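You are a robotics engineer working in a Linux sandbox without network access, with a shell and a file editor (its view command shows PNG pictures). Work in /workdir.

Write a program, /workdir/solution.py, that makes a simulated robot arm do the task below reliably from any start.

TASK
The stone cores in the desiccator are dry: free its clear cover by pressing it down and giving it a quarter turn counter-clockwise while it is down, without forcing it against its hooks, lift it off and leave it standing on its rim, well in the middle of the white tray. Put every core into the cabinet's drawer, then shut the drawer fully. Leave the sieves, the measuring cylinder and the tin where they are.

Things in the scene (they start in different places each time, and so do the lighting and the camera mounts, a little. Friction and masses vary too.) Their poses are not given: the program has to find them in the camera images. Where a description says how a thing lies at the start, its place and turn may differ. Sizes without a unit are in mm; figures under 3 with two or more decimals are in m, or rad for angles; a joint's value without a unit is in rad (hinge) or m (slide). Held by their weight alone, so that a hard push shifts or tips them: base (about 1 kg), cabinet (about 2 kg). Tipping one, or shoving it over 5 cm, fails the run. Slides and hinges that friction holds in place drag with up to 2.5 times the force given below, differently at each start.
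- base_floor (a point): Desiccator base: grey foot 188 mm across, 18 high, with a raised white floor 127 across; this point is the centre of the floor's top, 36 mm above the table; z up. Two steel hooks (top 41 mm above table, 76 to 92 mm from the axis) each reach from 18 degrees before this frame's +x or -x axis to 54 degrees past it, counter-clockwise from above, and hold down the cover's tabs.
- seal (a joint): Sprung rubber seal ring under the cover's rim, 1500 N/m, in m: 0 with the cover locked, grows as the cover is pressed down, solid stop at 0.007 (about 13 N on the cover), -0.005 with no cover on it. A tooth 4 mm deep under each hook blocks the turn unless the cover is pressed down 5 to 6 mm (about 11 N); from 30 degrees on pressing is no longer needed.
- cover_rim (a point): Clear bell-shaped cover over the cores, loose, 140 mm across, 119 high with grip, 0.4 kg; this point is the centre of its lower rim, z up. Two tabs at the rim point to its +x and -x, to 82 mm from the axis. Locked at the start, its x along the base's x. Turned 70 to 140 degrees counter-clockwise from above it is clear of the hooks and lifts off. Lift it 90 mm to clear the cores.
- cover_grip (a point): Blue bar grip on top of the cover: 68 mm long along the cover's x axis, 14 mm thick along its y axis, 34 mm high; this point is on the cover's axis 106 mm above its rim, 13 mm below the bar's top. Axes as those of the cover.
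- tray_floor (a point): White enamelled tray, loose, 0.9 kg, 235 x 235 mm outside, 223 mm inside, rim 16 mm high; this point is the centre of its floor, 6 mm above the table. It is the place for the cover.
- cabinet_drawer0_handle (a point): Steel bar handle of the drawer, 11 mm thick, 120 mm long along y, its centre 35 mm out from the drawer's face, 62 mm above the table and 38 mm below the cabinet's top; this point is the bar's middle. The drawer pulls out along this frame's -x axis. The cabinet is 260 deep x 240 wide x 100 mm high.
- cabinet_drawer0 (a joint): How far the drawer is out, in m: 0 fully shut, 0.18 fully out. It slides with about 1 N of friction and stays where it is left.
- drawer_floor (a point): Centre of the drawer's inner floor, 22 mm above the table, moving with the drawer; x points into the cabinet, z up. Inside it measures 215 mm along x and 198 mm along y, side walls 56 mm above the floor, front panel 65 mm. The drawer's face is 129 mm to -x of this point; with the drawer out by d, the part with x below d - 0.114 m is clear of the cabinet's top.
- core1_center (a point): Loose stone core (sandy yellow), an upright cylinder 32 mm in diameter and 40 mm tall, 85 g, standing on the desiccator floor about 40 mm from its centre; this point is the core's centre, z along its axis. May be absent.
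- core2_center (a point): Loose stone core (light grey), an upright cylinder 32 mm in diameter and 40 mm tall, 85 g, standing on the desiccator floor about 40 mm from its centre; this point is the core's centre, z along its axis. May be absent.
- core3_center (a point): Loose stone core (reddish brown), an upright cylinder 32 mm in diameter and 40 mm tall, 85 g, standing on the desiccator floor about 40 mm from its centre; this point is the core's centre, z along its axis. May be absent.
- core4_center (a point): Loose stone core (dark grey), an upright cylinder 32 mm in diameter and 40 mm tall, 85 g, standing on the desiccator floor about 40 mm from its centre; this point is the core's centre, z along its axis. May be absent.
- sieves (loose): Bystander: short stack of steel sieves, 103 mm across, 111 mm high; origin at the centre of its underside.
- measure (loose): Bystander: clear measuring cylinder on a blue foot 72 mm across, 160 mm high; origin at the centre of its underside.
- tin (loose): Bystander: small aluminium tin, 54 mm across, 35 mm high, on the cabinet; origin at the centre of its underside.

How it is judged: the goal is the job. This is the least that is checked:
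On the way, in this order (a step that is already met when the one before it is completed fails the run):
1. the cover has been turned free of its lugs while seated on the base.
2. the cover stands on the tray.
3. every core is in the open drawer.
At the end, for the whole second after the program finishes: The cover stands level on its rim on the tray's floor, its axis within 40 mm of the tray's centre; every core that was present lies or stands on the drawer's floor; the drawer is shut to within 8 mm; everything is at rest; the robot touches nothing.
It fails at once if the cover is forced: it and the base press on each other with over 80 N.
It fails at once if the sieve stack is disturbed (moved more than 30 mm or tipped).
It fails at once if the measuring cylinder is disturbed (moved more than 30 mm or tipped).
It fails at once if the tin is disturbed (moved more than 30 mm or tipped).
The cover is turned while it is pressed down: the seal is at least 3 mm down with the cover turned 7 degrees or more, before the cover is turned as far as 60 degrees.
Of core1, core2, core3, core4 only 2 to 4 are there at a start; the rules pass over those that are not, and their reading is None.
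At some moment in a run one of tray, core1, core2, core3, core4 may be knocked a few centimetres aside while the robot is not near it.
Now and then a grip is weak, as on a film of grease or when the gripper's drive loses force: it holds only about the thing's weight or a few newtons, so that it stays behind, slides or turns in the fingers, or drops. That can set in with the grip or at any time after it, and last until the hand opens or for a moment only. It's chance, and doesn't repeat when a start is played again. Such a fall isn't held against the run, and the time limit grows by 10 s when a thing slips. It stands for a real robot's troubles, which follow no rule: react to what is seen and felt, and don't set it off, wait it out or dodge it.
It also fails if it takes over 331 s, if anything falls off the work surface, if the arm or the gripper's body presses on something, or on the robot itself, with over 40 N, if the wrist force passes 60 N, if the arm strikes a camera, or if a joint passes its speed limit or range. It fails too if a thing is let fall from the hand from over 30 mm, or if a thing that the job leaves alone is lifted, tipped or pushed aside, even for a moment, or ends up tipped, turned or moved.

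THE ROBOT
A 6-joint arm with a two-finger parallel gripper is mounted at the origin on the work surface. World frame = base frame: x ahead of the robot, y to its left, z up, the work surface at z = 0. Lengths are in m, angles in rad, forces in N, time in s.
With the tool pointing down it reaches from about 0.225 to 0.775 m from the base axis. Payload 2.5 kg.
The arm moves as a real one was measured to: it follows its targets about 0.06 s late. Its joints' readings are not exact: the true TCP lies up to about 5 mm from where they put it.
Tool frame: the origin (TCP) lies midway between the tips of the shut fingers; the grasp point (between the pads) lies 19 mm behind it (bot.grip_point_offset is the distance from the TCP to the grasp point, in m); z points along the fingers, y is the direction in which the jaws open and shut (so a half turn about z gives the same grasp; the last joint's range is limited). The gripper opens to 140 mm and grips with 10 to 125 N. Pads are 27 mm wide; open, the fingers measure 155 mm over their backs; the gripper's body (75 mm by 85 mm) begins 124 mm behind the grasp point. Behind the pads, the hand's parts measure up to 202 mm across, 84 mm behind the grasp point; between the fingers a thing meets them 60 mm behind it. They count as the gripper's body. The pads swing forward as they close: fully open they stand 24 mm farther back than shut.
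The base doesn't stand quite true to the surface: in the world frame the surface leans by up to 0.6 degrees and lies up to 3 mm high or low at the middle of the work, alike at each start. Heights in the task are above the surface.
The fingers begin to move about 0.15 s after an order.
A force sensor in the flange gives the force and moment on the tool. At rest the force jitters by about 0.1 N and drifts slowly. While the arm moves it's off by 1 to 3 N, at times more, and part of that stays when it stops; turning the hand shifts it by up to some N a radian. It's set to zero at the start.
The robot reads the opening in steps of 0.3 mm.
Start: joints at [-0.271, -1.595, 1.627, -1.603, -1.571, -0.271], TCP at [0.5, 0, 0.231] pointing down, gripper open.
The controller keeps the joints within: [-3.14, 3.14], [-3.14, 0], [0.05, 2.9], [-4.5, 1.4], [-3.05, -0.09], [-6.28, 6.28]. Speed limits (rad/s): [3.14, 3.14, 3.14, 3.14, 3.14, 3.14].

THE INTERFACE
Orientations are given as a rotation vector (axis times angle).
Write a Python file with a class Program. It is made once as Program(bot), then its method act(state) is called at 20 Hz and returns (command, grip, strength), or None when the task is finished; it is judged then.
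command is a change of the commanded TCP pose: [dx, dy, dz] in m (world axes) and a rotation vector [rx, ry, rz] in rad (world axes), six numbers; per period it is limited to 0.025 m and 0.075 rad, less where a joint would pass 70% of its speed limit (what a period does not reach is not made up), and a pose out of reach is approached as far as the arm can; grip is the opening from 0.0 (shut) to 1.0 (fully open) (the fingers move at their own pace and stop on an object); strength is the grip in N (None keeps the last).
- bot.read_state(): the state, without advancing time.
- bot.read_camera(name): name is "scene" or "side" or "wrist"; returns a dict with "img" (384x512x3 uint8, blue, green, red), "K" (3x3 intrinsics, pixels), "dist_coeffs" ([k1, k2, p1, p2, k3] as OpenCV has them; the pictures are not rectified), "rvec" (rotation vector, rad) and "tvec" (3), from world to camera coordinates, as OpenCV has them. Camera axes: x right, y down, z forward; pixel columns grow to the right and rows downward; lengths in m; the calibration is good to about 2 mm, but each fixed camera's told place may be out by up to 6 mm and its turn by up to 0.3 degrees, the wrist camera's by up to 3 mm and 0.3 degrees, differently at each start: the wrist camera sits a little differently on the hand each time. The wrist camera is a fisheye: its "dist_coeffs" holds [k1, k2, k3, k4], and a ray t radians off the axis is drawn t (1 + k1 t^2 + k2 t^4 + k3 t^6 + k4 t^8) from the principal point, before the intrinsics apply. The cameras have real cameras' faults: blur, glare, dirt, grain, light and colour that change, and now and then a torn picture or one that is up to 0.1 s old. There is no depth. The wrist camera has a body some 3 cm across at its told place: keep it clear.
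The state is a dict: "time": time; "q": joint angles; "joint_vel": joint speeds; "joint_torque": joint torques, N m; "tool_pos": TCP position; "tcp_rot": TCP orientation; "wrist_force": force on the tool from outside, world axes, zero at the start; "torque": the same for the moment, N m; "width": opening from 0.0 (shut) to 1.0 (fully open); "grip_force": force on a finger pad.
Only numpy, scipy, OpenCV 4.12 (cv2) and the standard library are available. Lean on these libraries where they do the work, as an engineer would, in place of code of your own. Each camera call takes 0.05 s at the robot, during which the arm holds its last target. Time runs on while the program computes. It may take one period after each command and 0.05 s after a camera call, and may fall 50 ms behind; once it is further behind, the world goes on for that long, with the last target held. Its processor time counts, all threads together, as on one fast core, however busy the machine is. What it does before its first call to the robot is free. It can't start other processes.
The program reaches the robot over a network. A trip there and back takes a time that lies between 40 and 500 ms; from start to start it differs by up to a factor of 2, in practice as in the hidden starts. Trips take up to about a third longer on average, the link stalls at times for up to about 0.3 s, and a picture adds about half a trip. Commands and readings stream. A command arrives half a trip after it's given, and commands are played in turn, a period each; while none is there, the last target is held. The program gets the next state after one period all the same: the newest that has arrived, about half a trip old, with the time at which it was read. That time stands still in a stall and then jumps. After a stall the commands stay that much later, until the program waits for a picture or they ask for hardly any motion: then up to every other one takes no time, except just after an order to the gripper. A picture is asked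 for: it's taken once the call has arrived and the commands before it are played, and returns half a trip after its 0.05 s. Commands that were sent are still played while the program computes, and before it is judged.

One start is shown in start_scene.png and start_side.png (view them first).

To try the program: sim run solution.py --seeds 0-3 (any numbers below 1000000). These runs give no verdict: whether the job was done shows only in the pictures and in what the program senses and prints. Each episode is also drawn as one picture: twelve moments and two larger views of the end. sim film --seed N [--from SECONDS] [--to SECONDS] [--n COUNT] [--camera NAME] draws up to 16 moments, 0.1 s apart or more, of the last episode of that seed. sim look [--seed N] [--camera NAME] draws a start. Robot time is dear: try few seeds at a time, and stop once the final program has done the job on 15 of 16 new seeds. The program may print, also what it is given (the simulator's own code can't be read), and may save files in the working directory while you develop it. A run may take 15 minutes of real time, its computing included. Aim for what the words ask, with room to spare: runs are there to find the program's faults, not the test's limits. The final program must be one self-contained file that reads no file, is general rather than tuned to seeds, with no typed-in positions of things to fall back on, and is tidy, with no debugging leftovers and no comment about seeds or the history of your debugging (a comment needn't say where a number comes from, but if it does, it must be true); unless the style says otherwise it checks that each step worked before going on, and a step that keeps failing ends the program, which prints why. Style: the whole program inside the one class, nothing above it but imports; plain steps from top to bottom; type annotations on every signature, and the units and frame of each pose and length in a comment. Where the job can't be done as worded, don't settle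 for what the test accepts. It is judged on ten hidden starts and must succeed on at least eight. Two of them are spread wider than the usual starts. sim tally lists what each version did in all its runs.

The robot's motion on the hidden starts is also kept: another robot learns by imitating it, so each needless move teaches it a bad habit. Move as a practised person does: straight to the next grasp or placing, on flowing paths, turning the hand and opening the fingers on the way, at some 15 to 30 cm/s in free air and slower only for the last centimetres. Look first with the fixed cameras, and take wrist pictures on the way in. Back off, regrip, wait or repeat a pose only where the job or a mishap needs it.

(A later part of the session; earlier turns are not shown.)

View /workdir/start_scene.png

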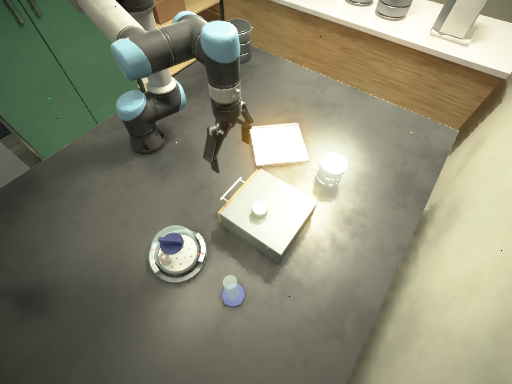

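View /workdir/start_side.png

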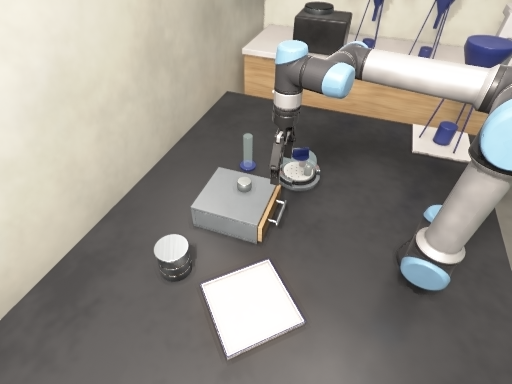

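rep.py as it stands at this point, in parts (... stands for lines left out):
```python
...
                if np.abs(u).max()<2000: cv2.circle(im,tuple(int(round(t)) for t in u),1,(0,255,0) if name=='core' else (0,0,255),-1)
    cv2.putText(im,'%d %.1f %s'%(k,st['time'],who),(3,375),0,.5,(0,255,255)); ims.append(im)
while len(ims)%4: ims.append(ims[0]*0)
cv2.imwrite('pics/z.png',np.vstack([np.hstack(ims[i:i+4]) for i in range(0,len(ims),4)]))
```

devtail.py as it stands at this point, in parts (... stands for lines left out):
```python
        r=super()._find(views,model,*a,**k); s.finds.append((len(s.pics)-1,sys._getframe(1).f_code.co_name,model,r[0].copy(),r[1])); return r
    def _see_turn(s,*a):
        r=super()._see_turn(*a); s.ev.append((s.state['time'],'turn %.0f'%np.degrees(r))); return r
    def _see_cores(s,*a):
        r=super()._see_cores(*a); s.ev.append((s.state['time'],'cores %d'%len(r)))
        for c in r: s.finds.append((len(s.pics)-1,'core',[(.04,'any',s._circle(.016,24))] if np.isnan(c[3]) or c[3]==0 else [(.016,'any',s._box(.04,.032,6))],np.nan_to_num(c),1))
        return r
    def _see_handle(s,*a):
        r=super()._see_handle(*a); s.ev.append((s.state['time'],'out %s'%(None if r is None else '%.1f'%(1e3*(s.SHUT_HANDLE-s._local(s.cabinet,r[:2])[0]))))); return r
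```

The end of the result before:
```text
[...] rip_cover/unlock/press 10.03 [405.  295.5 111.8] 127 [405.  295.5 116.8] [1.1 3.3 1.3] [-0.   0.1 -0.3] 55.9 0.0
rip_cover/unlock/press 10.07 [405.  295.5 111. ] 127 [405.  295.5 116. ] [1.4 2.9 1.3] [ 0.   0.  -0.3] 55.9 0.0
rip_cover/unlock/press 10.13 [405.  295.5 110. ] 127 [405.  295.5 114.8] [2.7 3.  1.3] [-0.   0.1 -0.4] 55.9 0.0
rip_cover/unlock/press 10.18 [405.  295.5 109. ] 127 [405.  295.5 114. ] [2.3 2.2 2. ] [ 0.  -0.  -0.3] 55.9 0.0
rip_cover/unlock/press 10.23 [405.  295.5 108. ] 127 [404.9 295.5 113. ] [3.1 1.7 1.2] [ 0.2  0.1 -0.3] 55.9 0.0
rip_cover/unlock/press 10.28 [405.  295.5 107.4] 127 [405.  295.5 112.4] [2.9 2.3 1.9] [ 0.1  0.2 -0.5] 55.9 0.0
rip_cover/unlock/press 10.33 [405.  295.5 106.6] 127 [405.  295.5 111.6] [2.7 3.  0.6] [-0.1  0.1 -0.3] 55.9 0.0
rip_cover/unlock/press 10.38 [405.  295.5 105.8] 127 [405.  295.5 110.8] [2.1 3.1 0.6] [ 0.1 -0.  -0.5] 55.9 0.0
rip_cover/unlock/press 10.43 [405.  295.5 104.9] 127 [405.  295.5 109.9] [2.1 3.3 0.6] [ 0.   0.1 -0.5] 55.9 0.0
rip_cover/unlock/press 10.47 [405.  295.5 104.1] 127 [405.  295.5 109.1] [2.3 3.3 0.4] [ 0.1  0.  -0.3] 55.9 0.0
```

```bash
cd /workdir && cp keep/r2.pkl data/r2.pkl && python3 rep.py 2 t | cut -c1-150 | sed -n 1,90p; python3 - <<'P'
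import pickle,cv2,numpy as np
ims=[]
for s in (2,4,5,1):
    d=pickle.load(open('keep/r%d.pkl'%s,'rb'))
    ps=[p for p in d['pics'] if p[1]=='_store_core'][:3]
    for p in ps: ims.append(cv2.resize(p[2]['img'][40:300,126:386],None,fx=1.6,fy=1.6,interpolation=cv2.INTER_CUBIC))
while len(ims)%4: ims.append(ims[0]*0)
cv2.imwrite('pics/z.png',np.vstack([np.hstack(ims[i:i+4]) for i in range(0,len(ims),4)]))
P
```

View /workdir/pics/z.png

```text
EV 0.6 out 2.0 | 2.9 turn -2 | 6.2 turn 91 | 20.1 cores 3 | 23.8 cores 0 | 29.1 cores 2 | 32.9 cores 1 | 38.3 cores 1 | 42.0 cores 2 | 49.3 out -1.0
touch [(481.5, 396.0, 1.7), (407.0, -420.0, -1.8), (603.8, -6.8, -0.8), (553.8, -5.8, -1.5), (605.2, 63.2, -0.8)]
scores survey:0.43 survey:0.74 survey:0.61 survey:0.57 survey:0.60 survey:0.75 see_handle:0.60 grip_cover:0.55 grip_cover:0.60 see_turn:0.41 disc_ahea
 0.00  39 cover_to_tray/grip_cover/move                              [485.5 408.  179. ]   15 Fz -2.7..2.0 lat 1.1 w 55.9
 2.58   2 cover_to_tray/grip_cover/look/hold                         [485.5 408.  179. ]   15 Fz 0.2..0.9 lat 0.9 w 55.9
 2.67  16 cover_to_tray/grip_cover/unlock/move                       [481.5 396.  120. ]   17 Fz -0.7..1.9 lat 0.4 w 55.9
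 3.68  16 cover_to_tray/grip_cover/unlock/press                      [481.5 396.  107.8]   17 Fz -0.3..9.2 lat 3.9 w 55.9
 4.48  28 cover_to_tray/grip_cover/unlock                            [481.5 396.  114.1]   86 Fz 2.8..10.9 lat 13.7 w 12.1
 5.88   2 cover_to_tray/grip_cover/unlock/look/hold                  [481.5 396.  114.1]   86 Fz 5.0..5.2 lat 2.3 w 12.1
 5.98  78 cover_to_tray/carry_cover/move                             [ 416. -408.  151.]   88 Fz -7.4..5.2 lat 5.6 w 12.1
10.10   2 cover_to_tray/carry_cover/look/hold                        [ 416. -408.  151.]   88 Fz -5.4..-5.1 lat 0.9 w 12.1
10.20  16 cover_to_tray/carry_cover/move                             [ 407.  -420.   101.7]   88 Fz -4.8..-1.8 lat 0.6 w 12.1
11.24  27 cover_to_tray/carry_cover/feel                             [ 407.  -420.    89.2]   88 Fz -4.3..1.5 lat 0.9 w 12.1
12.59   2 cover_to_tray/carry_cover/hold                             [ 407.  -420.    89.2]   88 Fz 6.5..14.8 lat 5.5 w 12.1
12.69   2 cover_to_tray/carry_cover/look/hold                        [ 407.  -420.    89.2]   88 Fz -0.3..16.4 lat 6.2 w 12.1
12.78  57 open_drawer/move                                           [608.5  28.1  50.4]   89 Fz -1.6..2.7 lat 1.0 w 35.9
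15.86   4 open_drawer/close/hold                                     [608.5  28.1  50.4]   89 Fz 0.2..1.5 lat 0.2 w 35.9
16.07   4 open_drawer/close                                          [608.5  28.1  50.4]   89 Fz 1.1..1.5 lat 0.2 w 17.8
16.27  27 open_drawer/move                                           [455.5  31.3  50.4]   89 Fz -8.1..1.3 lat 5.6 w 9.9
17.61   5 open_drawer/hold                                           [455.5  31.3  50.4]   89 Fz -7.1..-5.0 lat 1.5 w 9.9
17.87  37 cores_to_drawer/look_at_cores/move                         [481.7 355.  130. ]   89 Fz -5.5..1.0 lat 2.5 w 54.0
19.71   2 cores_to_drawer/look_at_cores/look/hold                    [481.7 355.  130. ]   89 Fz -0.0..0.5 lat 0.6 w 54.0
19.81  19 cores_to_drawer/move                                       [506.5 363.   49.7]   89 Fz -1.2..2.0 lat 0.7 w 54.0
21.05   4 cores_to_drawer/close/hold                                 [506.5 363.   49.7]   89 Fz -0.6..0.0 lat 0.1 w 54.0
21.25   4 cores_to_drawer/close                                      [506.5 363.   49.7]   89 Fz -0.0..2.2 lat 2.2 w 33.7
21.44  40 cores_to_drawer/store_core/move                            [606.4 118.2 135. ]   -1 Fz -3.7..3.1 lat 0.8 w 30.7
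23.45   2 cores_to_drawer/store_core/look/hold                       [606.4 118.2 135. ]   -1 Fz -0.1..0.1 lat 0.8 w 30.7
23.55  27 cores_to_drawer/store_core/move                            [603.8  -6.8  38.1]   -1 Fz -2.9..1.0 lat 3.7 w 30.7
25.12  22 cores_to_drawer/store_core/feel                            [603.8  -6.8  33.2]   -1 Fz -2.0..3.7 lat 1.7 w 30.7
26.22   3 cores_to_drawer/store_core/hold                            [603.8  -6.8  33.2]   -1 Fz 6.2..9.9 lat 2.0 w 30.7
26.36  48 cores_to_drawer/look_at_cores/move                         [443.1 422.5 130. ]   -1 Fz -2.2..3.0 lat 2.6 w 54.0
28.77   2 cores_to_drawer/look_at_cores/look/hold                    [443.1 422.5 130. ]   -1 Fz 0.6..0.7 lat 0.7 w 54.0
28.87  22 cores_to_drawer/move                                       [510.5 422.   49.7]   -1 Fz -1.7..1.9 lat 1.0 w 54.0
30.20   4 cores_to_drawer/close/hold                                 [510.5 422.   49.7]   -1 Fz -0.6..0.8 lat 0.1 w 54.0
30.40   4 cores_to_drawer/close                                      [510.5 422.   49.7]   -1 Fz 0.3..1.7 lat 5.9 w 33.7
30.60  36 cores_to_drawer/store_core/move                            [556.4 119.2 135. ]   -1 Fz -3.1..2.1 lat 0.9 w 30.7
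32.40   2 cores_to_drawer/store_core/look/hold                       [556.4 119.2 135. ]   -1 Fz -1.7..-1.4 lat 0.3 w 30.7
32.48  27 cores_to_drawer/store_core/move                            [553.8  -5.8  37.2]   -1 Fz -2.8..0.7 lat 1.3 w 30.7
34.24  23 cores_to_drawer/store_core/feel                            [553.8  -5.8  32.5]   -1 Fz -1.6..5.5 lat 2.0 w 30.7
35.39   3 cores_to_drawer/store_core/hold                            [553.8  -5.8  32.5]   -1 Fz 8.2..11.4 lat 2.5 w 30.7
35.54  47 cores_to_drawer/look_at_cores/move                         [441.2 429.2 130. ]   -1 Fz -1.9..7.8 lat 1.6 w 54.0
37.88   2 cores_to_drawer/look_at_cores/look/hold                    [441.2 429.2 130. ]   -1 Fz 0.1..0.6 lat 1.2 w 54.0
37.99  19 cores_to_drawer/move                                       [452.5 429.   49.7]   -1 Fz -1.9..1.3 lat 0.8 w 54.0
39.26   4 cores_to_drawer/close/hold                                 [452.5 429.   49.7]   -1 Fz -0.9..-0.0 lat 0.1 w 54.0
39.46   4 cores_to_drawer/close                                      [452.5 429.   49.7]   -1 Fz -0.4..-0.4 lat 0.2 w 33.7
39.66  39 cores_to_drawer/store_core/move                            [606.4 118.2 135. ]   -1 Fz -2.6..1.2 lat 4.5 w 30.7
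41.61   2 cores_to_drawer/store_core/look/hold                       [606.4 118.2 135. ]   -1 Fz -1.1..-0.9 lat 0.9 w 30.7
41.71  22 cores_to_drawer/store_core/move                            [605.2  63.2  37. ]   -1 Fz -2.3..1.4 lat 1.0 w 30.7
43.06  20 cores_to_drawer/store_core/feel                            [605.2  63.2  33.2]   -1 Fz -1.2..6.1 lat 1.6 w 30.7
44.06   3 cores_to_drawer/store_core/hold                            [605.2  63.2  33.2]   -1 Fz 6.3..10.9 lat 1.9 w 30.7
44.21  54 shut_drawer/move                                           [586.5  28.6  50.9]   -1 Fz -1.9..11.1 lat 4.5 w 54.0
46.91  26 shut_drawer/feel                                           [595.4  28.4  50.9]   -1 Fz -0.6..2.2 lat 6.3 w 54.0
48.21  15 shut_drawer/look_at_drawer/move                            [561.   29.1 130. ]   -1 Fz -3.7..5.1 lat 11.7 w 54.0
48.96   2 shut_drawer/look_at_drawer/look/hold                       [561.   29.1 130. ]   -1 Fz 1.0..1.4 lat 0.3 w 54.0
49.06   1                                                            [561.   29.1 130. ]   -1 Fz -0.2..-0.2 lat 0.2 w 54.0
```

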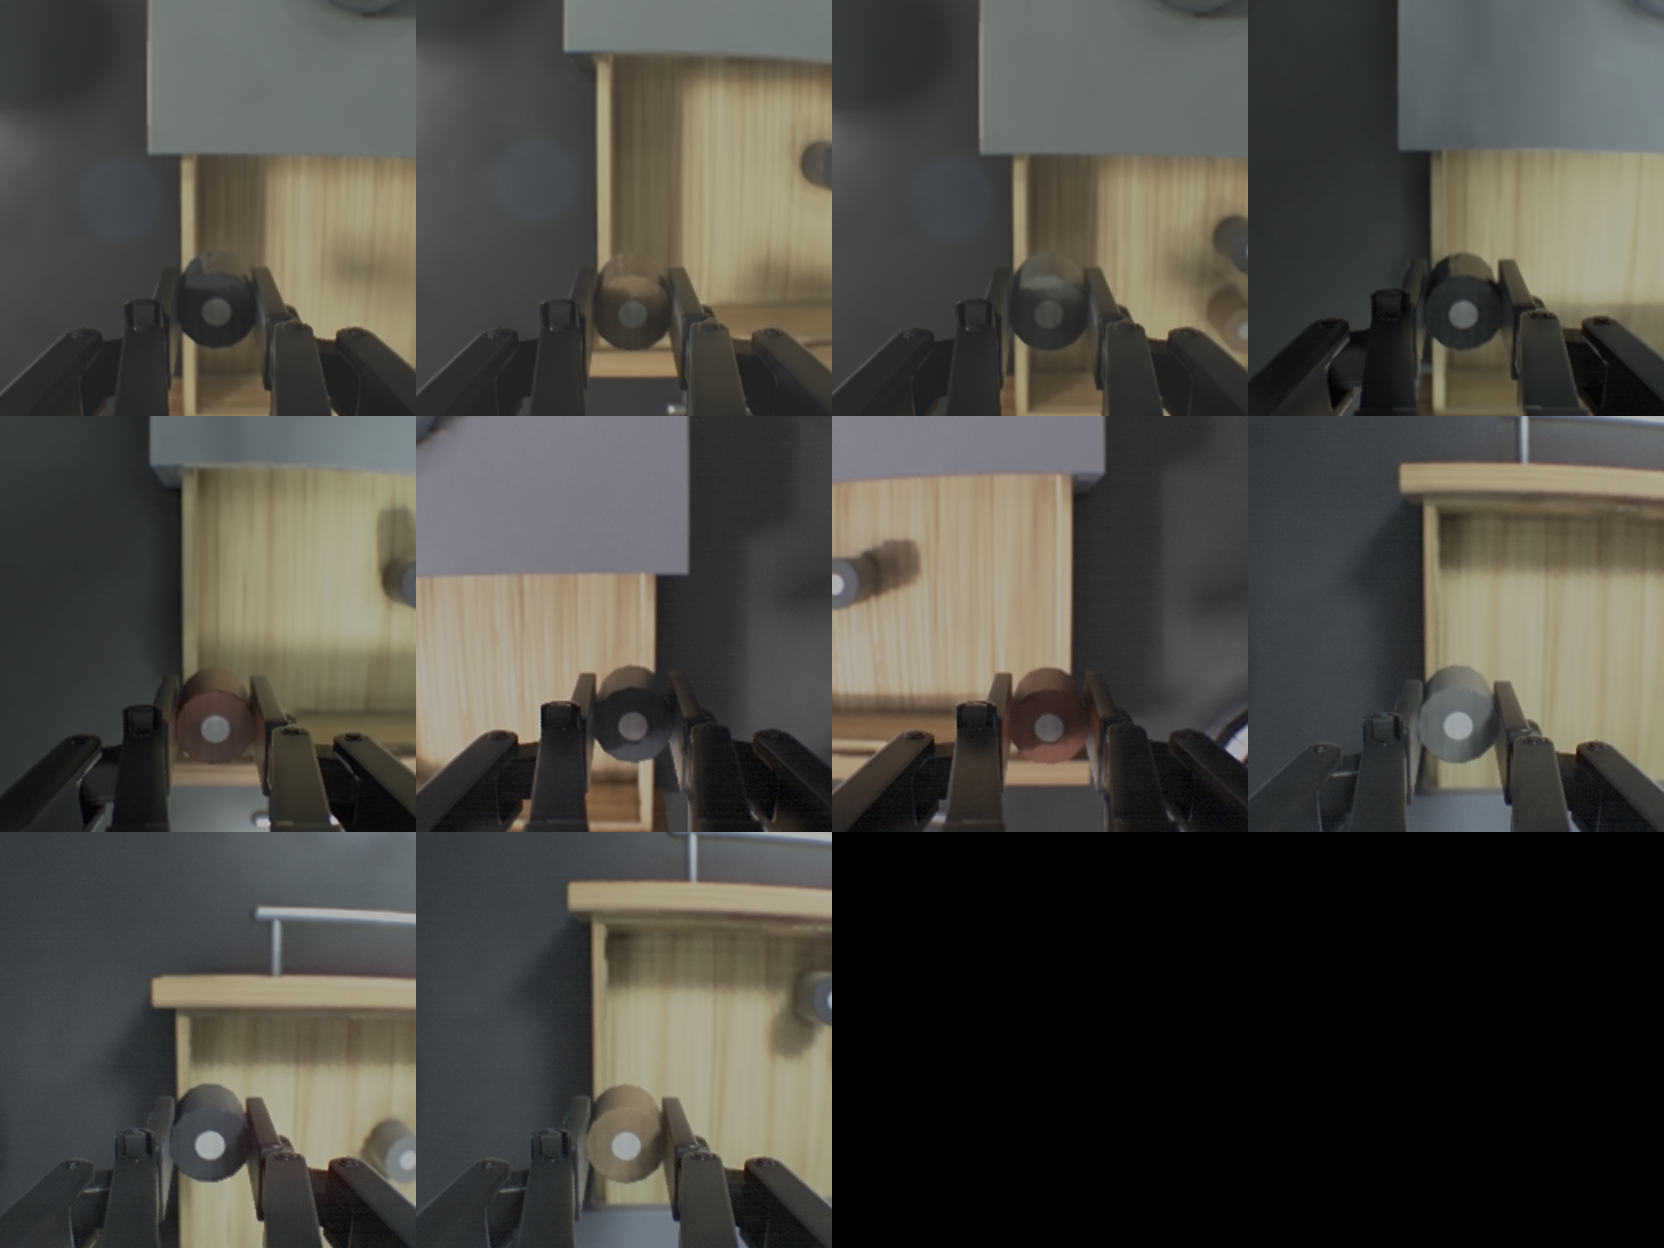

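```bash
cd /workdir && cp solution.py old/pre_final.py && cat > mk2.py <<'P'
s=open('solution.py').read()
def between(a,b,new):
    global s
    i=s.index(a); j=s.index(b,i); s=s[:i]+new+s[j:]
def rep(a,b):
    global s
    assert s.count(a)==1,(a,s.count(a)); s=s.replace(a,b)

rep('''        posture: str  # "upright", "inverted" or "lying"
''','''        posture: str  # "upright", "inverted", "lying", or "unseen" for a mere place to look at
        score: float = 0.0  # how well it matched the picture, up to about 1
''')
between('    DISC_ABOVE_RIM =','    SKEW','''    HOOKS = 0.041

    GRIP_HEIGHT = 0.087  # m, of the TCP above the held cover's rim
    SWING = 0.003  # m, by which the pads swing forward as they close on the cover's bar
    WIDE = 0.055  # m, opening for the cover's bar and for the cores
''')
rep('''    HANDLE = 0.062

    HOOKS''','''    HANDLE = 0.062
    HOOKS''')
rep('''        self.steps = self._job()
''','''        self.stored: list[np.ndarray] = []  # world poses of the cores in the drawer
        self.searched: list[np.ndarray] = []  # world poses of the places searched for stray cores
        self.blanks: list[np.ndarray] = []  # world poses where the fingers closed on nothing
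        self.steps = self._job()
''')
rep('''        yield from self._shut_drawer()
        print''','''        yield from self._shut_drawer()
        yield from self._check_cover()
        print''')
rep('''        self.posts = np.array([[*measure[:2], 0.036, 0.16], [*sieves[:2], 0.052, 0.111]])  # tall bystanders: world x, y, radius, height
        self.handle = self._see_handle(self._picture("wrist"))
''','''        # The tall bystanders: rows of world x and y, radius and height.
        self.posts = np.array([[*measure[:2], 0.036, 0.16], [*sieves[:2], 0.052, 0.111]])
        self.handle = self._see_handle(self._picture("wrist"))
        self.start_views = [{**view, "solids": self._solids()} for view in views]
''')

between('    def _grip_cover(self)','    def _press(self)','''    def _grip_cover(self) -> Steps:
        """Takes the cover by its grip, unlocking it if need be. Returns whether it is held and free."""
        self.opening = self.WIDE
        hover = self._facing(self.cover + [0, 0, 0.065, self.SKEW * self.locked], np.clip(self.pose[3], 0.2, 1.0))
        yield from self._move(self._route(hover, 0.18))
        view = yield from self._look()
        cover, score = self._find([view], self._grip_model(12)[:1], self.cover, 0.025, 0.001)
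        if score < 0.35:
            yield from self._relocate_cover(self.cover)
            return False
        self.cover, _ = self._find([view], self._grip_model(12), cover, 0.002, 0.0005, np.radians(np.arange(-90, 90, 2)))
        turned = self.QUARTER
        if np.linalg.norm(self.cover[:3] - self.base[:3] - [0, 0, self.DISC]) < 0.02:
            turned = self._see_turn(view)
        self.locked = not self._is_free(turned)
        if self.locked:
            return (yield from self._unlock(turned))
        grasp = self._facing(self.cover + [0, 0, 0.008, 0], self.pose[3])
        yield from self._move([grasp + [0, 0, 0.03, 0], grasp], last_speed=0.1)
        yield from self._feel(self.DOWN, 0.02, 0.002)
        yield from self._move([self.pose + [0, 0, self.SWING + 0.002, 0]])
        width = yield from self._close(20.0)
        self.disc_seen = self._ahead((yield from self._look()), self._grip_model(12)[:1])
        return 0.007 < width < 0.018

    def _unlock(self, turned: float) -> Steps:
        """Presses the cover, now `turned` on its base, down and turns it free. Returns whether that worked.

        Under the full press the rubber seal holds the cover harder than the table holds the base,
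        so a steady turn only spins the whole desiccator. The fingertips therefore press on the disc
        with the jaws askew to the bar: closing them flicks the tabs past the teeth faster than the
        base can follow. The rest of the turn is made under a light press, which lets the seal slide.
        """
        if turned < np.radians(8):
            self.cover[3] -= turned  # still locked: the hooks show its yaw better than the bar does
        start = self._facing(self.cover + [0, 0, 0.004, self.SKEW], self.pose[3])
        yield from self._move([start + [0, 0, 0.035, 0], start], last_speed=0.12)
        top = yield from self._press()
        if top is None:
            return False
        self.touches = [np.r_[start[:2], top + self.SWING - self.DISC]]
        pressed = self.pose[2]  # world z of the TCP
        while True:
            yield from self._flick()
            turned = yield from self._look_at_turn()
            if turned > np.radians(31.5):
                break
            self.opening = self.WIDE
            yield from self._hold(4)
            if np.isnan(turned) or self.pose[3] > 2.6:  # the wrist has no room for another flick
                return False
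            askew = np.r_[self.cover[:2], top, self.pose[3] + self.SKEW]
            yield from self._move([np.r_[self.pose[:2], top, self.pose[3]], askew, np.r_[askew[:2], pressed, askew[3]]],
                                  last_speed=0.03)
        yield np.r_[self.pose[:2], top + self.SWING - 0.0013, self.pose[3]]  # the light press
        for _ in range(3):
            turn = self.QUARTER - turned  # about the cover's axis, which the flick leaves a little beside the tool's
            offset = Rotation.from_euler("z", turn).apply([*(self.pose - self.cover)[:2], 0])
            yield from self._move([np.r_[self.cover[:2] + offset[:2], self.pose[2], self.pose[3] + turn]])
            turned = yield from self._look_at_turn()
            if self._is_free(turned):
                self.locked = False
                return True
            if np.isnan(turned) or self.pose[3] + self.QUARTER - turned > 5.0:
                break
        self.opening = self.WIDE
        yield from self._hold(4)
        return False

''')
rep('''    def _carry_cover(self)''','''    def _flick(self) -> Steps:
        """Snaps the jaws shut on the bar. The wrist turns with them, and rises as the pads swing forward."""
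        self.opening, self.strength = 0.0, 60.0
        start = self.pose
        for tick in range(9):
            yield start + [0, 0, np.interp(tick, [1, 4], [0, 0.002]), np.interp(tick, [2, 7], [0, 0.37])]

    def _look_at_turn(self) -> Steps:
        """Returns how far the held cover is turned on its base, or NaN if the jaws are not flat on its bar."""
        view = yield from self._look()
        self.cover, _ = self._find([view], self._grip_model(12)[:1], self.pose, 0.014, 0.0005, [self.pose[3]])
        self.disc_seen = self._local(self.pose, self.cover[:2])[0]  # m, along the tool's x axis
        self.cover[2] = self.DISC
        return self._see_turn(view) if 0.007 < self._width() < 0.018 else np.nan

    def _carry_cover(self)''')
between('        height = self.TRAY_FLOOR + self.DISC_ABOVE_RIM','        yield from self._relocate_cover(self._measured','''        height = self.TRAY_FLOOR + self.GRIP_HEIGHT  # of the TCP once the cover stands on the tray
        hover = np.r_[self.tray[:2], height + 0.06, self.cabinet[3] + np.pi / 2]  # turned as the handle will need it
        lift = self.pose + [0, 0, 0.09, 0]
        if (yield from self._move([lift, *self._route(hover, self.DISC + 0.095, 0.1, lift)], least=0.005)):
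            view = yield from self._look()
            self._see_tray([view])
            slid = np.clip(4 * (self._ahead(view, self._grip_model(12)[:1]) - self.disc_seen - 0.0005), 0.0, 0.04)
            above = np.r_[self.tray[:2], height + self._surface(self.tray) + 0.005 + slid, self.pose[3]]
            held = yield from self._move([above + [0, 0, 0.02, 0], above], last_speed=0.08, least=0.005)
            if held and (yield from self._feel(self.DOWN, 0.025 + slid, 0.0018)) and self._width() > 0.005:
                if slid < 0.004:
                    self.touches.append(self.pose[:3] - [0, 0, height])
                self.opening = 0.04
                yield from self._hold(1)
                self.cover = np.r_[self.pose[:2], height - 0.002, self.pose[3]]
                if self._see_cover_on_tray([(yield from self._look())]):
                    return True
''')
rep('''        """Finds the cover, which has left the hand or is not where it was expected, around the pose `near`."""
        self.opening = 0.056
''','''        """Finds the cover, which has left the hand or is not where it was expected, around the world pose `near`."""
        self.opening = self.WIDE
        yield from self._hold(3)
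''')
rep('''    # ------------------------------------------------------------------ the drawer
''','''    def _check_cover(self) -> Steps:
        """Centres the cover anew if the tray has been knocked from under it."""
        for _ in range(3):
            if self._see_cover_on_tray([self._picture("scene"), self._picture("side")]):
                return
        yield from self._cover_to_tray()
        yield from self._move([self.pose + [0, 0, 0.07, 0]])

    # ------------------------------------------------------------------ the drawer
''')
rep("reach = 0.019  # m","reach = 0.017  # m")

between('    def _cores_to_drawer(self)','    @staticmethod\n    def _free_slot','''    def _cores_to_drawer(self) -> Steps:
        cores = [self.Core(self.base, "unseen")]  # still to be fetched
        count, failures = 2, 0  # at least `count` cores are there
        while failures < self.TRIES:
            cores = cores or self._search(len(self.stored) < count)
            if not cores:
                if len(self.stored) < count:
                    raise RuntimeError("a core is lost, or has rolled out of reach")
                return
            seen, elsewhere = yield from self._look_at_cores(cores)
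            count = max(count, len(self.stored) + sum(core.score > 0.5 for core in seen))
            cores = seen + elsewhere
            if not seen:
                continue
            core, grasp = self._choose_core(seen)
            cores = [other for other in cores if other is not core]
            if not (yield from self._grip_core(core, grasp)):
                self.blanks.append(core.pose)
                failures += 1
                continue
            count = max(count, len(self.stored) + 1)
            if not (yield from self._store_core(core)):
                cores.append(self.Core(self._measured_pose(), "unseen"))
                self.searched.clear()
                failures += 1
        raise RuntimeError("the cores keep slipping from the fingers")

    def _search(self, missing: bool) -> list[Core]:
        """The next place to look for a stray core, if any; while one is known to be `missing`, faint hints will do."""
        if len(self.stored) == 4:
            return []
        hints = self._see_strays()
        if missing:
            hints += [(self.base, 5.0), (self._in_cabinet(-0.07, 0.0), 4.5)]
            hints += [(self.base + [x, y, 0, 0], 0.0) for x, y, _ in self._circle(0.2, 8)]
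        for place, strength in sorted(hints, key=self._score, reverse=True):
            new = all(np.linalg.norm(place[:2] - other[:2]) > 0.06 for other in self.searched)
            if new and (missing or strength > 6.0) and 0.22 < np.linalg.norm(place[:2]) < 0.78:
                if not np.isnan(self._support(place[:2])):
                    self.searched.append(place)
                    return [self.Core(place, "unseen")]
        return []

    def _look_at_cores(self, cores: list[Core]) -> Steps:
        """Looks on the way to the next core. Returns the cores seen outside the drawer, and those out of view."""
        self.opening = self.WIDE
        core, grasp = self._choose_core(cores)
        near = np.array([other.pose[:2] for other in cores if np.linalg.norm(other.pose[:2] - core.pose[:2]) < 0.1])
        margin, height = (0.09, 0.15) if core.posture == "unseen" else (0.05, 0.13)  # m: the fingers must hide none
        for yaw in grasp[3] + np.radians([0, 45, -45, 90, -90]):
            back = margin - self._local(np.r_[grasp[:3], yaw], near)[:, 0].min()
            spot = np.r_[grasp[:2] - back * np.array([np.cos(yaw), np.sin(yaw)]), height, yaw]
            if np.linalg.norm(spot[:2]) > 0.25:
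                break
        yield from self._move(self._route(spot, 0.125))
        view = yield from self._look()
        if np.linalg.norm(core.pose[:2] - self.base[:2]) < 0.06:
            self.base, _ = self._find([view], [(self.FLOOR, "bright", self._circle(0.0635, 40))], self.base, 0.03, 0.001)
        middle, span = np.r_[near.mean(axis=0), 0, 0], 0.125
        found = self._see_cores(view, middle, span)
        inside = [other for other in found if self._support(other.pose[:2]) == self.DRAWER_FLOOR]
        if sum(other.score > 0.5 for other in inside) > len(self.stored):  # one has fallen in
            self.stored = [other.pose for other in inside if other.score > 0.5]
        seen = [other for other in found if self._support(other.pose[:2]) != self.DRAWER_FLOOR
                and all(np.linalg.norm(other.pose[:2] - blank[:2]) > 0.015 for blank in self.blanks)]
        sure = [other for other in seen if other.score > 0.43]
        return (sure or [other for other in seen if np.linalg.norm(other.pose[:2] - core.pose[:2]) < 0.05][:1],
                [other for other in cores if np.linalg.norm(other.pose[:2] - core.pose[:2]) >= 0.1])

    def _choose_core(self, cores: list[Core]) -> tuple[Core, np.ndarray]:
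        """The core and the world TCP pose for it that take the least turning and leave the fingers room."""
        options = []
        for core in cores:
            turns = np.radians(np.arange(-90, 90, 5))  # from the yaw that the drawer needs
            if core.posture == "lying":
                turns = (core.pose[3] - self.cabinet[3] + np.array([0.5, 1]) * np.pi) % np.pi - np.pi / 2  # across, or end on
            for turn in turns:
                grasp = np.r_[core.pose[:2], core.pose[2] + (0.006 if core.posture == "lying" else 0.012), self.cabinet[3] + turn]
                room = 0.01  # m, between the open fingers and the other cores
                for other in cores:
                    if other is not core and other.posture != "unseen":
                        x, y = np.abs(self._local(grasp, other.pose[:2]))
                        room = min(room, np.hypot(max(x - 0.0135, 0), max(y - 0.04, 0)) - self.CORE_RADIUS)
                blocked = np.mean(self._under_hand(grasp) > grasp[2]) if core.posture != "unseen" else 0.0
                end_on = core.posture == "lying" and turn == turns[1]
                options.append(((core, grasp), 1000 * room - 40 * blocked - 2 * end_on - abs(turn)))
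        return max(options, key=self._score)[0]

    def _under_hand(self, grasp: np.ndarray) -> np.ndarray:
        """World z below which each of some points of the open hand, at the world pose `grasp`, may meet something."""
        fingers = self._place(grasp, np.array([[x, y] for x in (-0.014, 0.014) for y in (-0.041, -0.027, 0.027, 0.041)]))
        knuckles = self._place(grasp, np.array([[x, y] for x in (-0.018, 0.018) for y in (-0.065, 0.065)]))
        support = np.nan_to_num(self._support(np.vstack([fingers, knuckles])), nan=0.105)
        support[support == self.FLOOR] = self.HOOKS
        support[len(fingers):] -= 0.06  # the knuckles stand this much above the fingertips
        return support + self._surface(grasp)

    def _grip_core(self, core: Core, grasp: np.ndarray) -> Steps:
        """Closes on the core at the world TCP pose `grasp`, feeling its way where it is tight. Returns whether it is held."""
        clear = np.r_[grasp[:2], max(grasp[2], self._under_hand(grasp).max() + 0.004), grasp[3]]
        yield from self._move([clear + [0, 0, 0.045, 0], clear], last_speed=0.12)
        if clear[2] > grasp[2] + 0.001:
            if (yield from self._feel(self.DOWN, clear[2] - grasp[2], 0.002)):
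                yield from self._move([self.pose + [0, 0, self.SWING, 0]])
        if 0.026 < (yield from self._close(12.0)) < 0.046:
            return True
        self.opening = self.WIDE
        yield from self._hold(5)
        return False

    def _store_core(self, core: Core) -> Steps:
        """Sets the held core down in the drawer. Returns whether it did."""
        height = self.DRAWER_FLOOR + self.pose[2] - core.pose[2]  # of the TCP once the core rests in the drawer
        middle = 0.1135 - self.PULL  # m, x of the middle of the open drawer's floor in the cabinet frame
        side = np.sign(self._local(self.cabinet, self.pose[:2])[1])
        slots = [self._in_cabinet(middle + x, side * y) for y in (-0.035, 0.035, 0.0) for x in (-0.015, -0.065)]
        look = self._in_cabinet(middle - 0.075, side * 0.08) + [0, 0, 0.135, 0]
        if not (yield from self._move(self._route(look, 0.135), least=0.015)):
            return False
        view = yield from self._look()
        seen = [other.pose for other in self._see_cores(view, self._in_cabinet(-0.06, 0.0), 0.09)
                if other.score > 0.43 and np.linalg.norm(other.pose[:2] - self.pose[:2]) > 0.03]
        slot = self._free_slot(slots, self.stored + seen)
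        doubt = 0.015  # m, by which it may hang lower than it was gripped
        if core.posture == "upright":
            top = self.DRAWER_FLOOR + 0.04 - height  # m, above the TCP
            doubt = np.clip(4 * (self._ahead(view, [(top, "any", self._circle(self.CORE_RADIUS, 28)),
                                                    (top, "bright", self._circle(0.006, 12))]) - 0.0025), 0.0, 0.03)
        known = doubt == 0 and core.pose[2] > self.FLOOR - 0.008 and self.floor_felt
        slot = slot + [0, 0, height + self._surface(slot) + (0.001 if known else 0.003 + doubt), 0]
        if not (yield from self._move([slot + [0, 0, 0.07, 0], slot + [0, 0, 0.02, 0], slot], last_speed=0.08, least=0.015)):
            return False
        if not known and (yield from self._feel(self.DOWN, 0.025 + doubt, 0.0012, 3.0)):
            if doubt == 0 and abs(self.pose[2] - height - self._surface(slot)) < 0.004:
                self.touches.append(self.pose[:3] - [0, 0, height])
                self.floor_felt = True
        self.opening = self.WIDE
        yield from self._hold(3)
        self.stored.append(slot)
        return True

''')
rep('''        self.steps = self._job()
''','''        self.floor_felt = False  # whether the drawer's floor is among the touches
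        self.steps = self._job()
''')
rep('''    STROKE = 0.14  # m, the gripper's full opening
''','''    STROKE = 0.14  # m, the gripper's full opening
    DOWN = np.array([0.0, 0.0, -1.0])  # world
''')
rep('''- self.posts[:, 2] - 0.03]''','''- self.posts[:, 2] - 0.02]''')
rep('''        for _ in range(200):
            at =''','''        for _ in range(400):
            at =''')
rep('''        self.resting_force = self._force()
''','''        self.resting_force = self._force()
        if np.linalg.norm(self.state["tool_pos"] - self.pose[:3]) > 0.005 and np.abs(self.state["joint_vel"]).max() < 0.02:
            self.pose = np.r_[self.state["tool_pos"], self.pose[3]]  # the arm could not follow some commands
''')
rep('''        return self.cabinet + np.r_[Rotation.from_euler("z", self.cabinet[3]).apply([x, y, 0]), 0]
''','''        return np.r_[self._place(self.cabinet, np.array([x, y])), self.cabinet[2:]]

    @staticmethod
    def _place(frame: np.ndarray, points: np.ndarray) -> np.ndarray:
        """World x, y of `points` given in the frame of the pose `frame`."""
        c, s = np.cos(frame[3]), np.sin(frame[3])
        return frame[:2] + points @ np.array([[c, s], [-s, c]])
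''')
rep("def _see_turn(self, view: View, cover: np.ndarray)","def _see_turn(self, view: View)")
between('''        base, _ = self._find([view], [(0.041, "red"''','    def _see_handle','''        base, _ = self._find([view], [(self.HOOKS, "red", marks), (self.HOOKS, "any", ends)],
                             np.r_[self.cover[:2], self._surface(self.cover)], 0.004, 0.001, self.cover[3] - turns)
        self.base = base * [1, 1, 0, 1]
        return self.cover[3] - base[3]

    def _ahead(self, view: View, model: Model) -> float:
        """Where the held thing appears along the tool's x axis; it seems to move ahead as it slides down in the fingers."""
        held, _ = self._find([view], model, self.pose, 0.014, 0.0005)
        return self._local(self.pose, held[:2])[0]

    def _see_tray(self, views: list[View]) -> None:
        tray, score = self._find(views, self._tray_model(10), self.tray, 0.1, 0.003, np.radians(np.arange(0, 90, 3)))
        if score > 0.25:
            self.tray = tray

    def _see_cover_on_tray(self, views: list[View]) -> bool:
        """Finds both anew. Returns whether the cover stands well in the middle of the tray."""
        self._see_tray(views)
        cover, score = self._find(views, self._grip_model(12)[:1], self.cover, 0.08, 0.002, [self.cover[3]])
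        if score > 0.3:
            self.cover = cover
        return score > 0.3 and np.linalg.norm(self.cover[:2] - self.tray[:2]) < 0.022

''')
between('    def _see_cores(self','    def _support','''    def _see_cores(self, view: View, around: np.ndarray, span: float) -> list[Core]:
        """What may be cores, best first, ahead of the fingers and within `span` of the world pose `around`."""
        step = 0.00125
        ring = [(0.04, "any", quarter) for quarter in np.split(self._circle(self.CORE_RADIUS, 28), 4)]
        dot = [(0.04, "bright", self._circle(0.006, 12))]
        ends = [(0.029, "any", end) for end in np.split(self._sides(0.04, 0.024, 6), 2)]
        sides = [(0.016, "any", side) for side in np.split(self._box(0.036, 0.031, 6)[12:], 2)]
        yaws = np.radians(np.arange(0, 180, 10))
        points = self._grid(around, span, step)
        support = self._support(points)
        support[self._local(self.pose, points)[..., 0] < 0.0] = np.nan
        from_base = np.linalg.norm(points - self.base[:2], axis=-1)
        found = []
        for height in np.unique(support[~np.isnan(support)]):
            centre = np.r_[around[:2], height + self._surface(around)]
            standing = self._match([view], ring + dot, centre, span, step, [0.0])[:, 0]
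            lying = self._match([view], ends + sides, centre, span, step, yaws)
            lying = (lying.mean(axis=0) + lying.min(axis=0)) / 2  # all four sides must show
            upright = (standing[:4].mean(axis=0) + standing[4]) / 2 + 0.06 * (from_base < 0.05)  # likeliest on the white floor
            inverted = (standing[:4].mean(axis=0) + standing[:4].min(axis=0)) / 2 - 0.1
            for posture, scores in (("upright", upright), ("inverted", inverted), ("lying", lying.max(axis=0))):
                scores = scores * (support == height)
                for i, j in np.argwhere((scores == maximum_filter(scores, 15)) & (scores > 0.32)):
                    sunk = 0.018 * (height == self.FLOOR and from_base[i, j] > 0.062)  # m: it may rest on the grey foot
                    pose = np.r_[points[i, j], centre[2] - sunk, yaws[lying[:, i, j].argmax()]]
                    found.append(self.Core(pose, posture, float(scores[i, j])))
        cores: list[Program.Core] = []
        for core in sorted(found, key=attrgetter("score"), reverse=True):
            apart = 0.028 if core.posture == "upright" or core.score > 0.5 else 0.042  # a shadow can pass for a lying core
            if all(np.linalg.norm(core.pose[:2] - other.pose[:2]) > apart for other in cores):
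                cores.append(core)
        return cores

''')
between('    def _see_strays(self','    def _spots','''    def _see_strays(self) -> list[tuple[np.ndarray, float]]:
        """World poses and strengths of core-sized spots on the open table that the fixed cameras did not show at the start."""
        step = 0.004
        points = self._grid(np.array([0.45, 0.0]), (0.36, 0.76), step)
        gains = []
        for name, start in zip(("scene", "side"), self.start_views):
            now, clear = self._spots({**self._picture(name), "solids": self._solids()}, points, step)
            gains.append(np.where(clear, np.maximum(now - self._spots(start, points, step)[0], 0), np.nan))
        gain = np.ma.masked_invalid(gains).mean(axis=0).filled(0.0)
        gain *= np.linalg.norm(points - self.tray[:2], axis=-1) > 0.25  # no core is carried that way
        cells = np.argwhere((gain == maximum_filter(gain, 11)) & (gain > 2.5))
        return [(np.r_[points[i, j], 0, 0], gain[i, j]) for i, j in cells]

''')
rep("+ FLO)","+ 0.0005)")
rep("RAD * pixel)) + FLOOR / pixel","2 * pixel)) + 0.015 / pixel")
rep("self._circle(post[2] + 0.005, 12)","self._circle(post[2] + 0.012, 12)")
rep("xy = pose[:2] + self._local(np.array([0, 0, 0, -pose[3]]), outline[:, :2])","xy = self._place(pose, outline[:, :2])")
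rep("self._local(np.array([0, 0, 0, -yaw]), outline[:, :2]).T","self._place(np.array([0, 0, 0, yaw]), outline[:, :2]).T")
rep("self._box(0.228, 0.228, count)","self._box(0.231, 0.231, count)")
rep("from typing import","from operator import attrgetter\nfrom typing import")
open('solution.py','w').write(s)
P
python3 mk2.py && python3 -c "import solution" && python3 - <<'P'
s=open('/workdir/devtail.py').read()
i=s.index('    def _see_cores'); j=s.index('    def _see_handle')
s=s[:i]+'''    def _see_cores(s,*a):
        r=super()._see_cores(*a); s.ev.append((s.state['time'],'cores '+','.join('%s%.0f'%(c.posture[0],100*c.score) for c in r)))
        for c in r: s.finds.append((len(s.pics)-1,'core',[(.04,'any',s._circle(.016,24))] if c.posture!='lying' else [(.016,'any',s._box(.04,.032,6))],c.pose,1))
        return r
    def _see_strays(s):
        r=super()._see_strays(); s.ev.append((s.state['time'],'strays '+','.join('(%.2f %.2f)%.1f'%(p[0],p[1],g) for p,g in r))); return r
    def _ahead(s,*a):
        r=super()._ahead(*a); s.ev.append((s.state['time'],'ah %.1f'%(r*1e3)+(' ds %.1f'%(s.disc_seen*1e3) if len(a[1])==1 and hasattr(s,'disc_seen') else ''))); return r
    def _see_cover_on_tray(s,*a):
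        r=super()._see_cover_on_tray(*a); s.ev.append((s.state['time'],'ontray %s %.1f'%(r,1e3*np.linalg.norm((s.cover-s.tray)[:2])))); return r
'''+s[j:]
open('/workdir/devtail.py','w').write(s)
P
cat > unl.py <<'P'
_Q=Program
class Program(_Q):
    def _job(s):
        s._survey()
        r=yield from s._grip_cover()
        s.ev.append((s.state['time'],'result %s'%r))
P
./go.sh 11,14,22,27 unl.py; N=1 bash sum.sh 11 14 22 27
```

```text
seed 11: ran (11.44 s, 0.07 s of it while the program computed)
  peaks : {'wrist_N': 14.98, 'joint_speed': 0.47}
seed 14: ran (10.34 s, 0.12 s of it while the program computed)
  peaks : {'wrist_N': 12.86, 'joint_speed': 0.48}
seed 22: ran (8.48 s, 0.07 s of it while the program computed)
  peaks : {'wrist_N': 10.14, 'joint_speed': 0.46}
seed 27: ran (8.37 s, 0.14 s of it while the program computed)
  peaks : {'wrist_N': 12.4, 'joint_speed': 0.47}
seed 11 drawn, picture: /workdir/pics/film_75_11.png
seed 14 drawn, picture: /workdir/pics/film_75_14.png
seed 22 drawn, picture: /workdir/pics/film_75_22.png
seed 27 drawn, picture: /workdir/pics/film_75_27.png
4 run

== 11
EV 0.9 out 1.8 | 2.9 turn -2 | 5.9 turn 22 | 8.3 turn 38 | 10.1 turn 86 | 10.1 result True
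== 14
EV 0.7 out 4.3 | 2.8 turn -2 | 5.3 turn 25 | 7.6 turn 56 | 9.0 turn 98 | 9.0 result True
== 22
EV 0.7 out -2.0 | 2.6 turn -1 | 5.3 turn 37 | 7.1 turn 94 | 7.1 result True
== 27
EV 0.7 out 8.7 | 2.6 turn 1 | 5.3 turn 34 | 7.0 turn 92 | 7.0 result True
```

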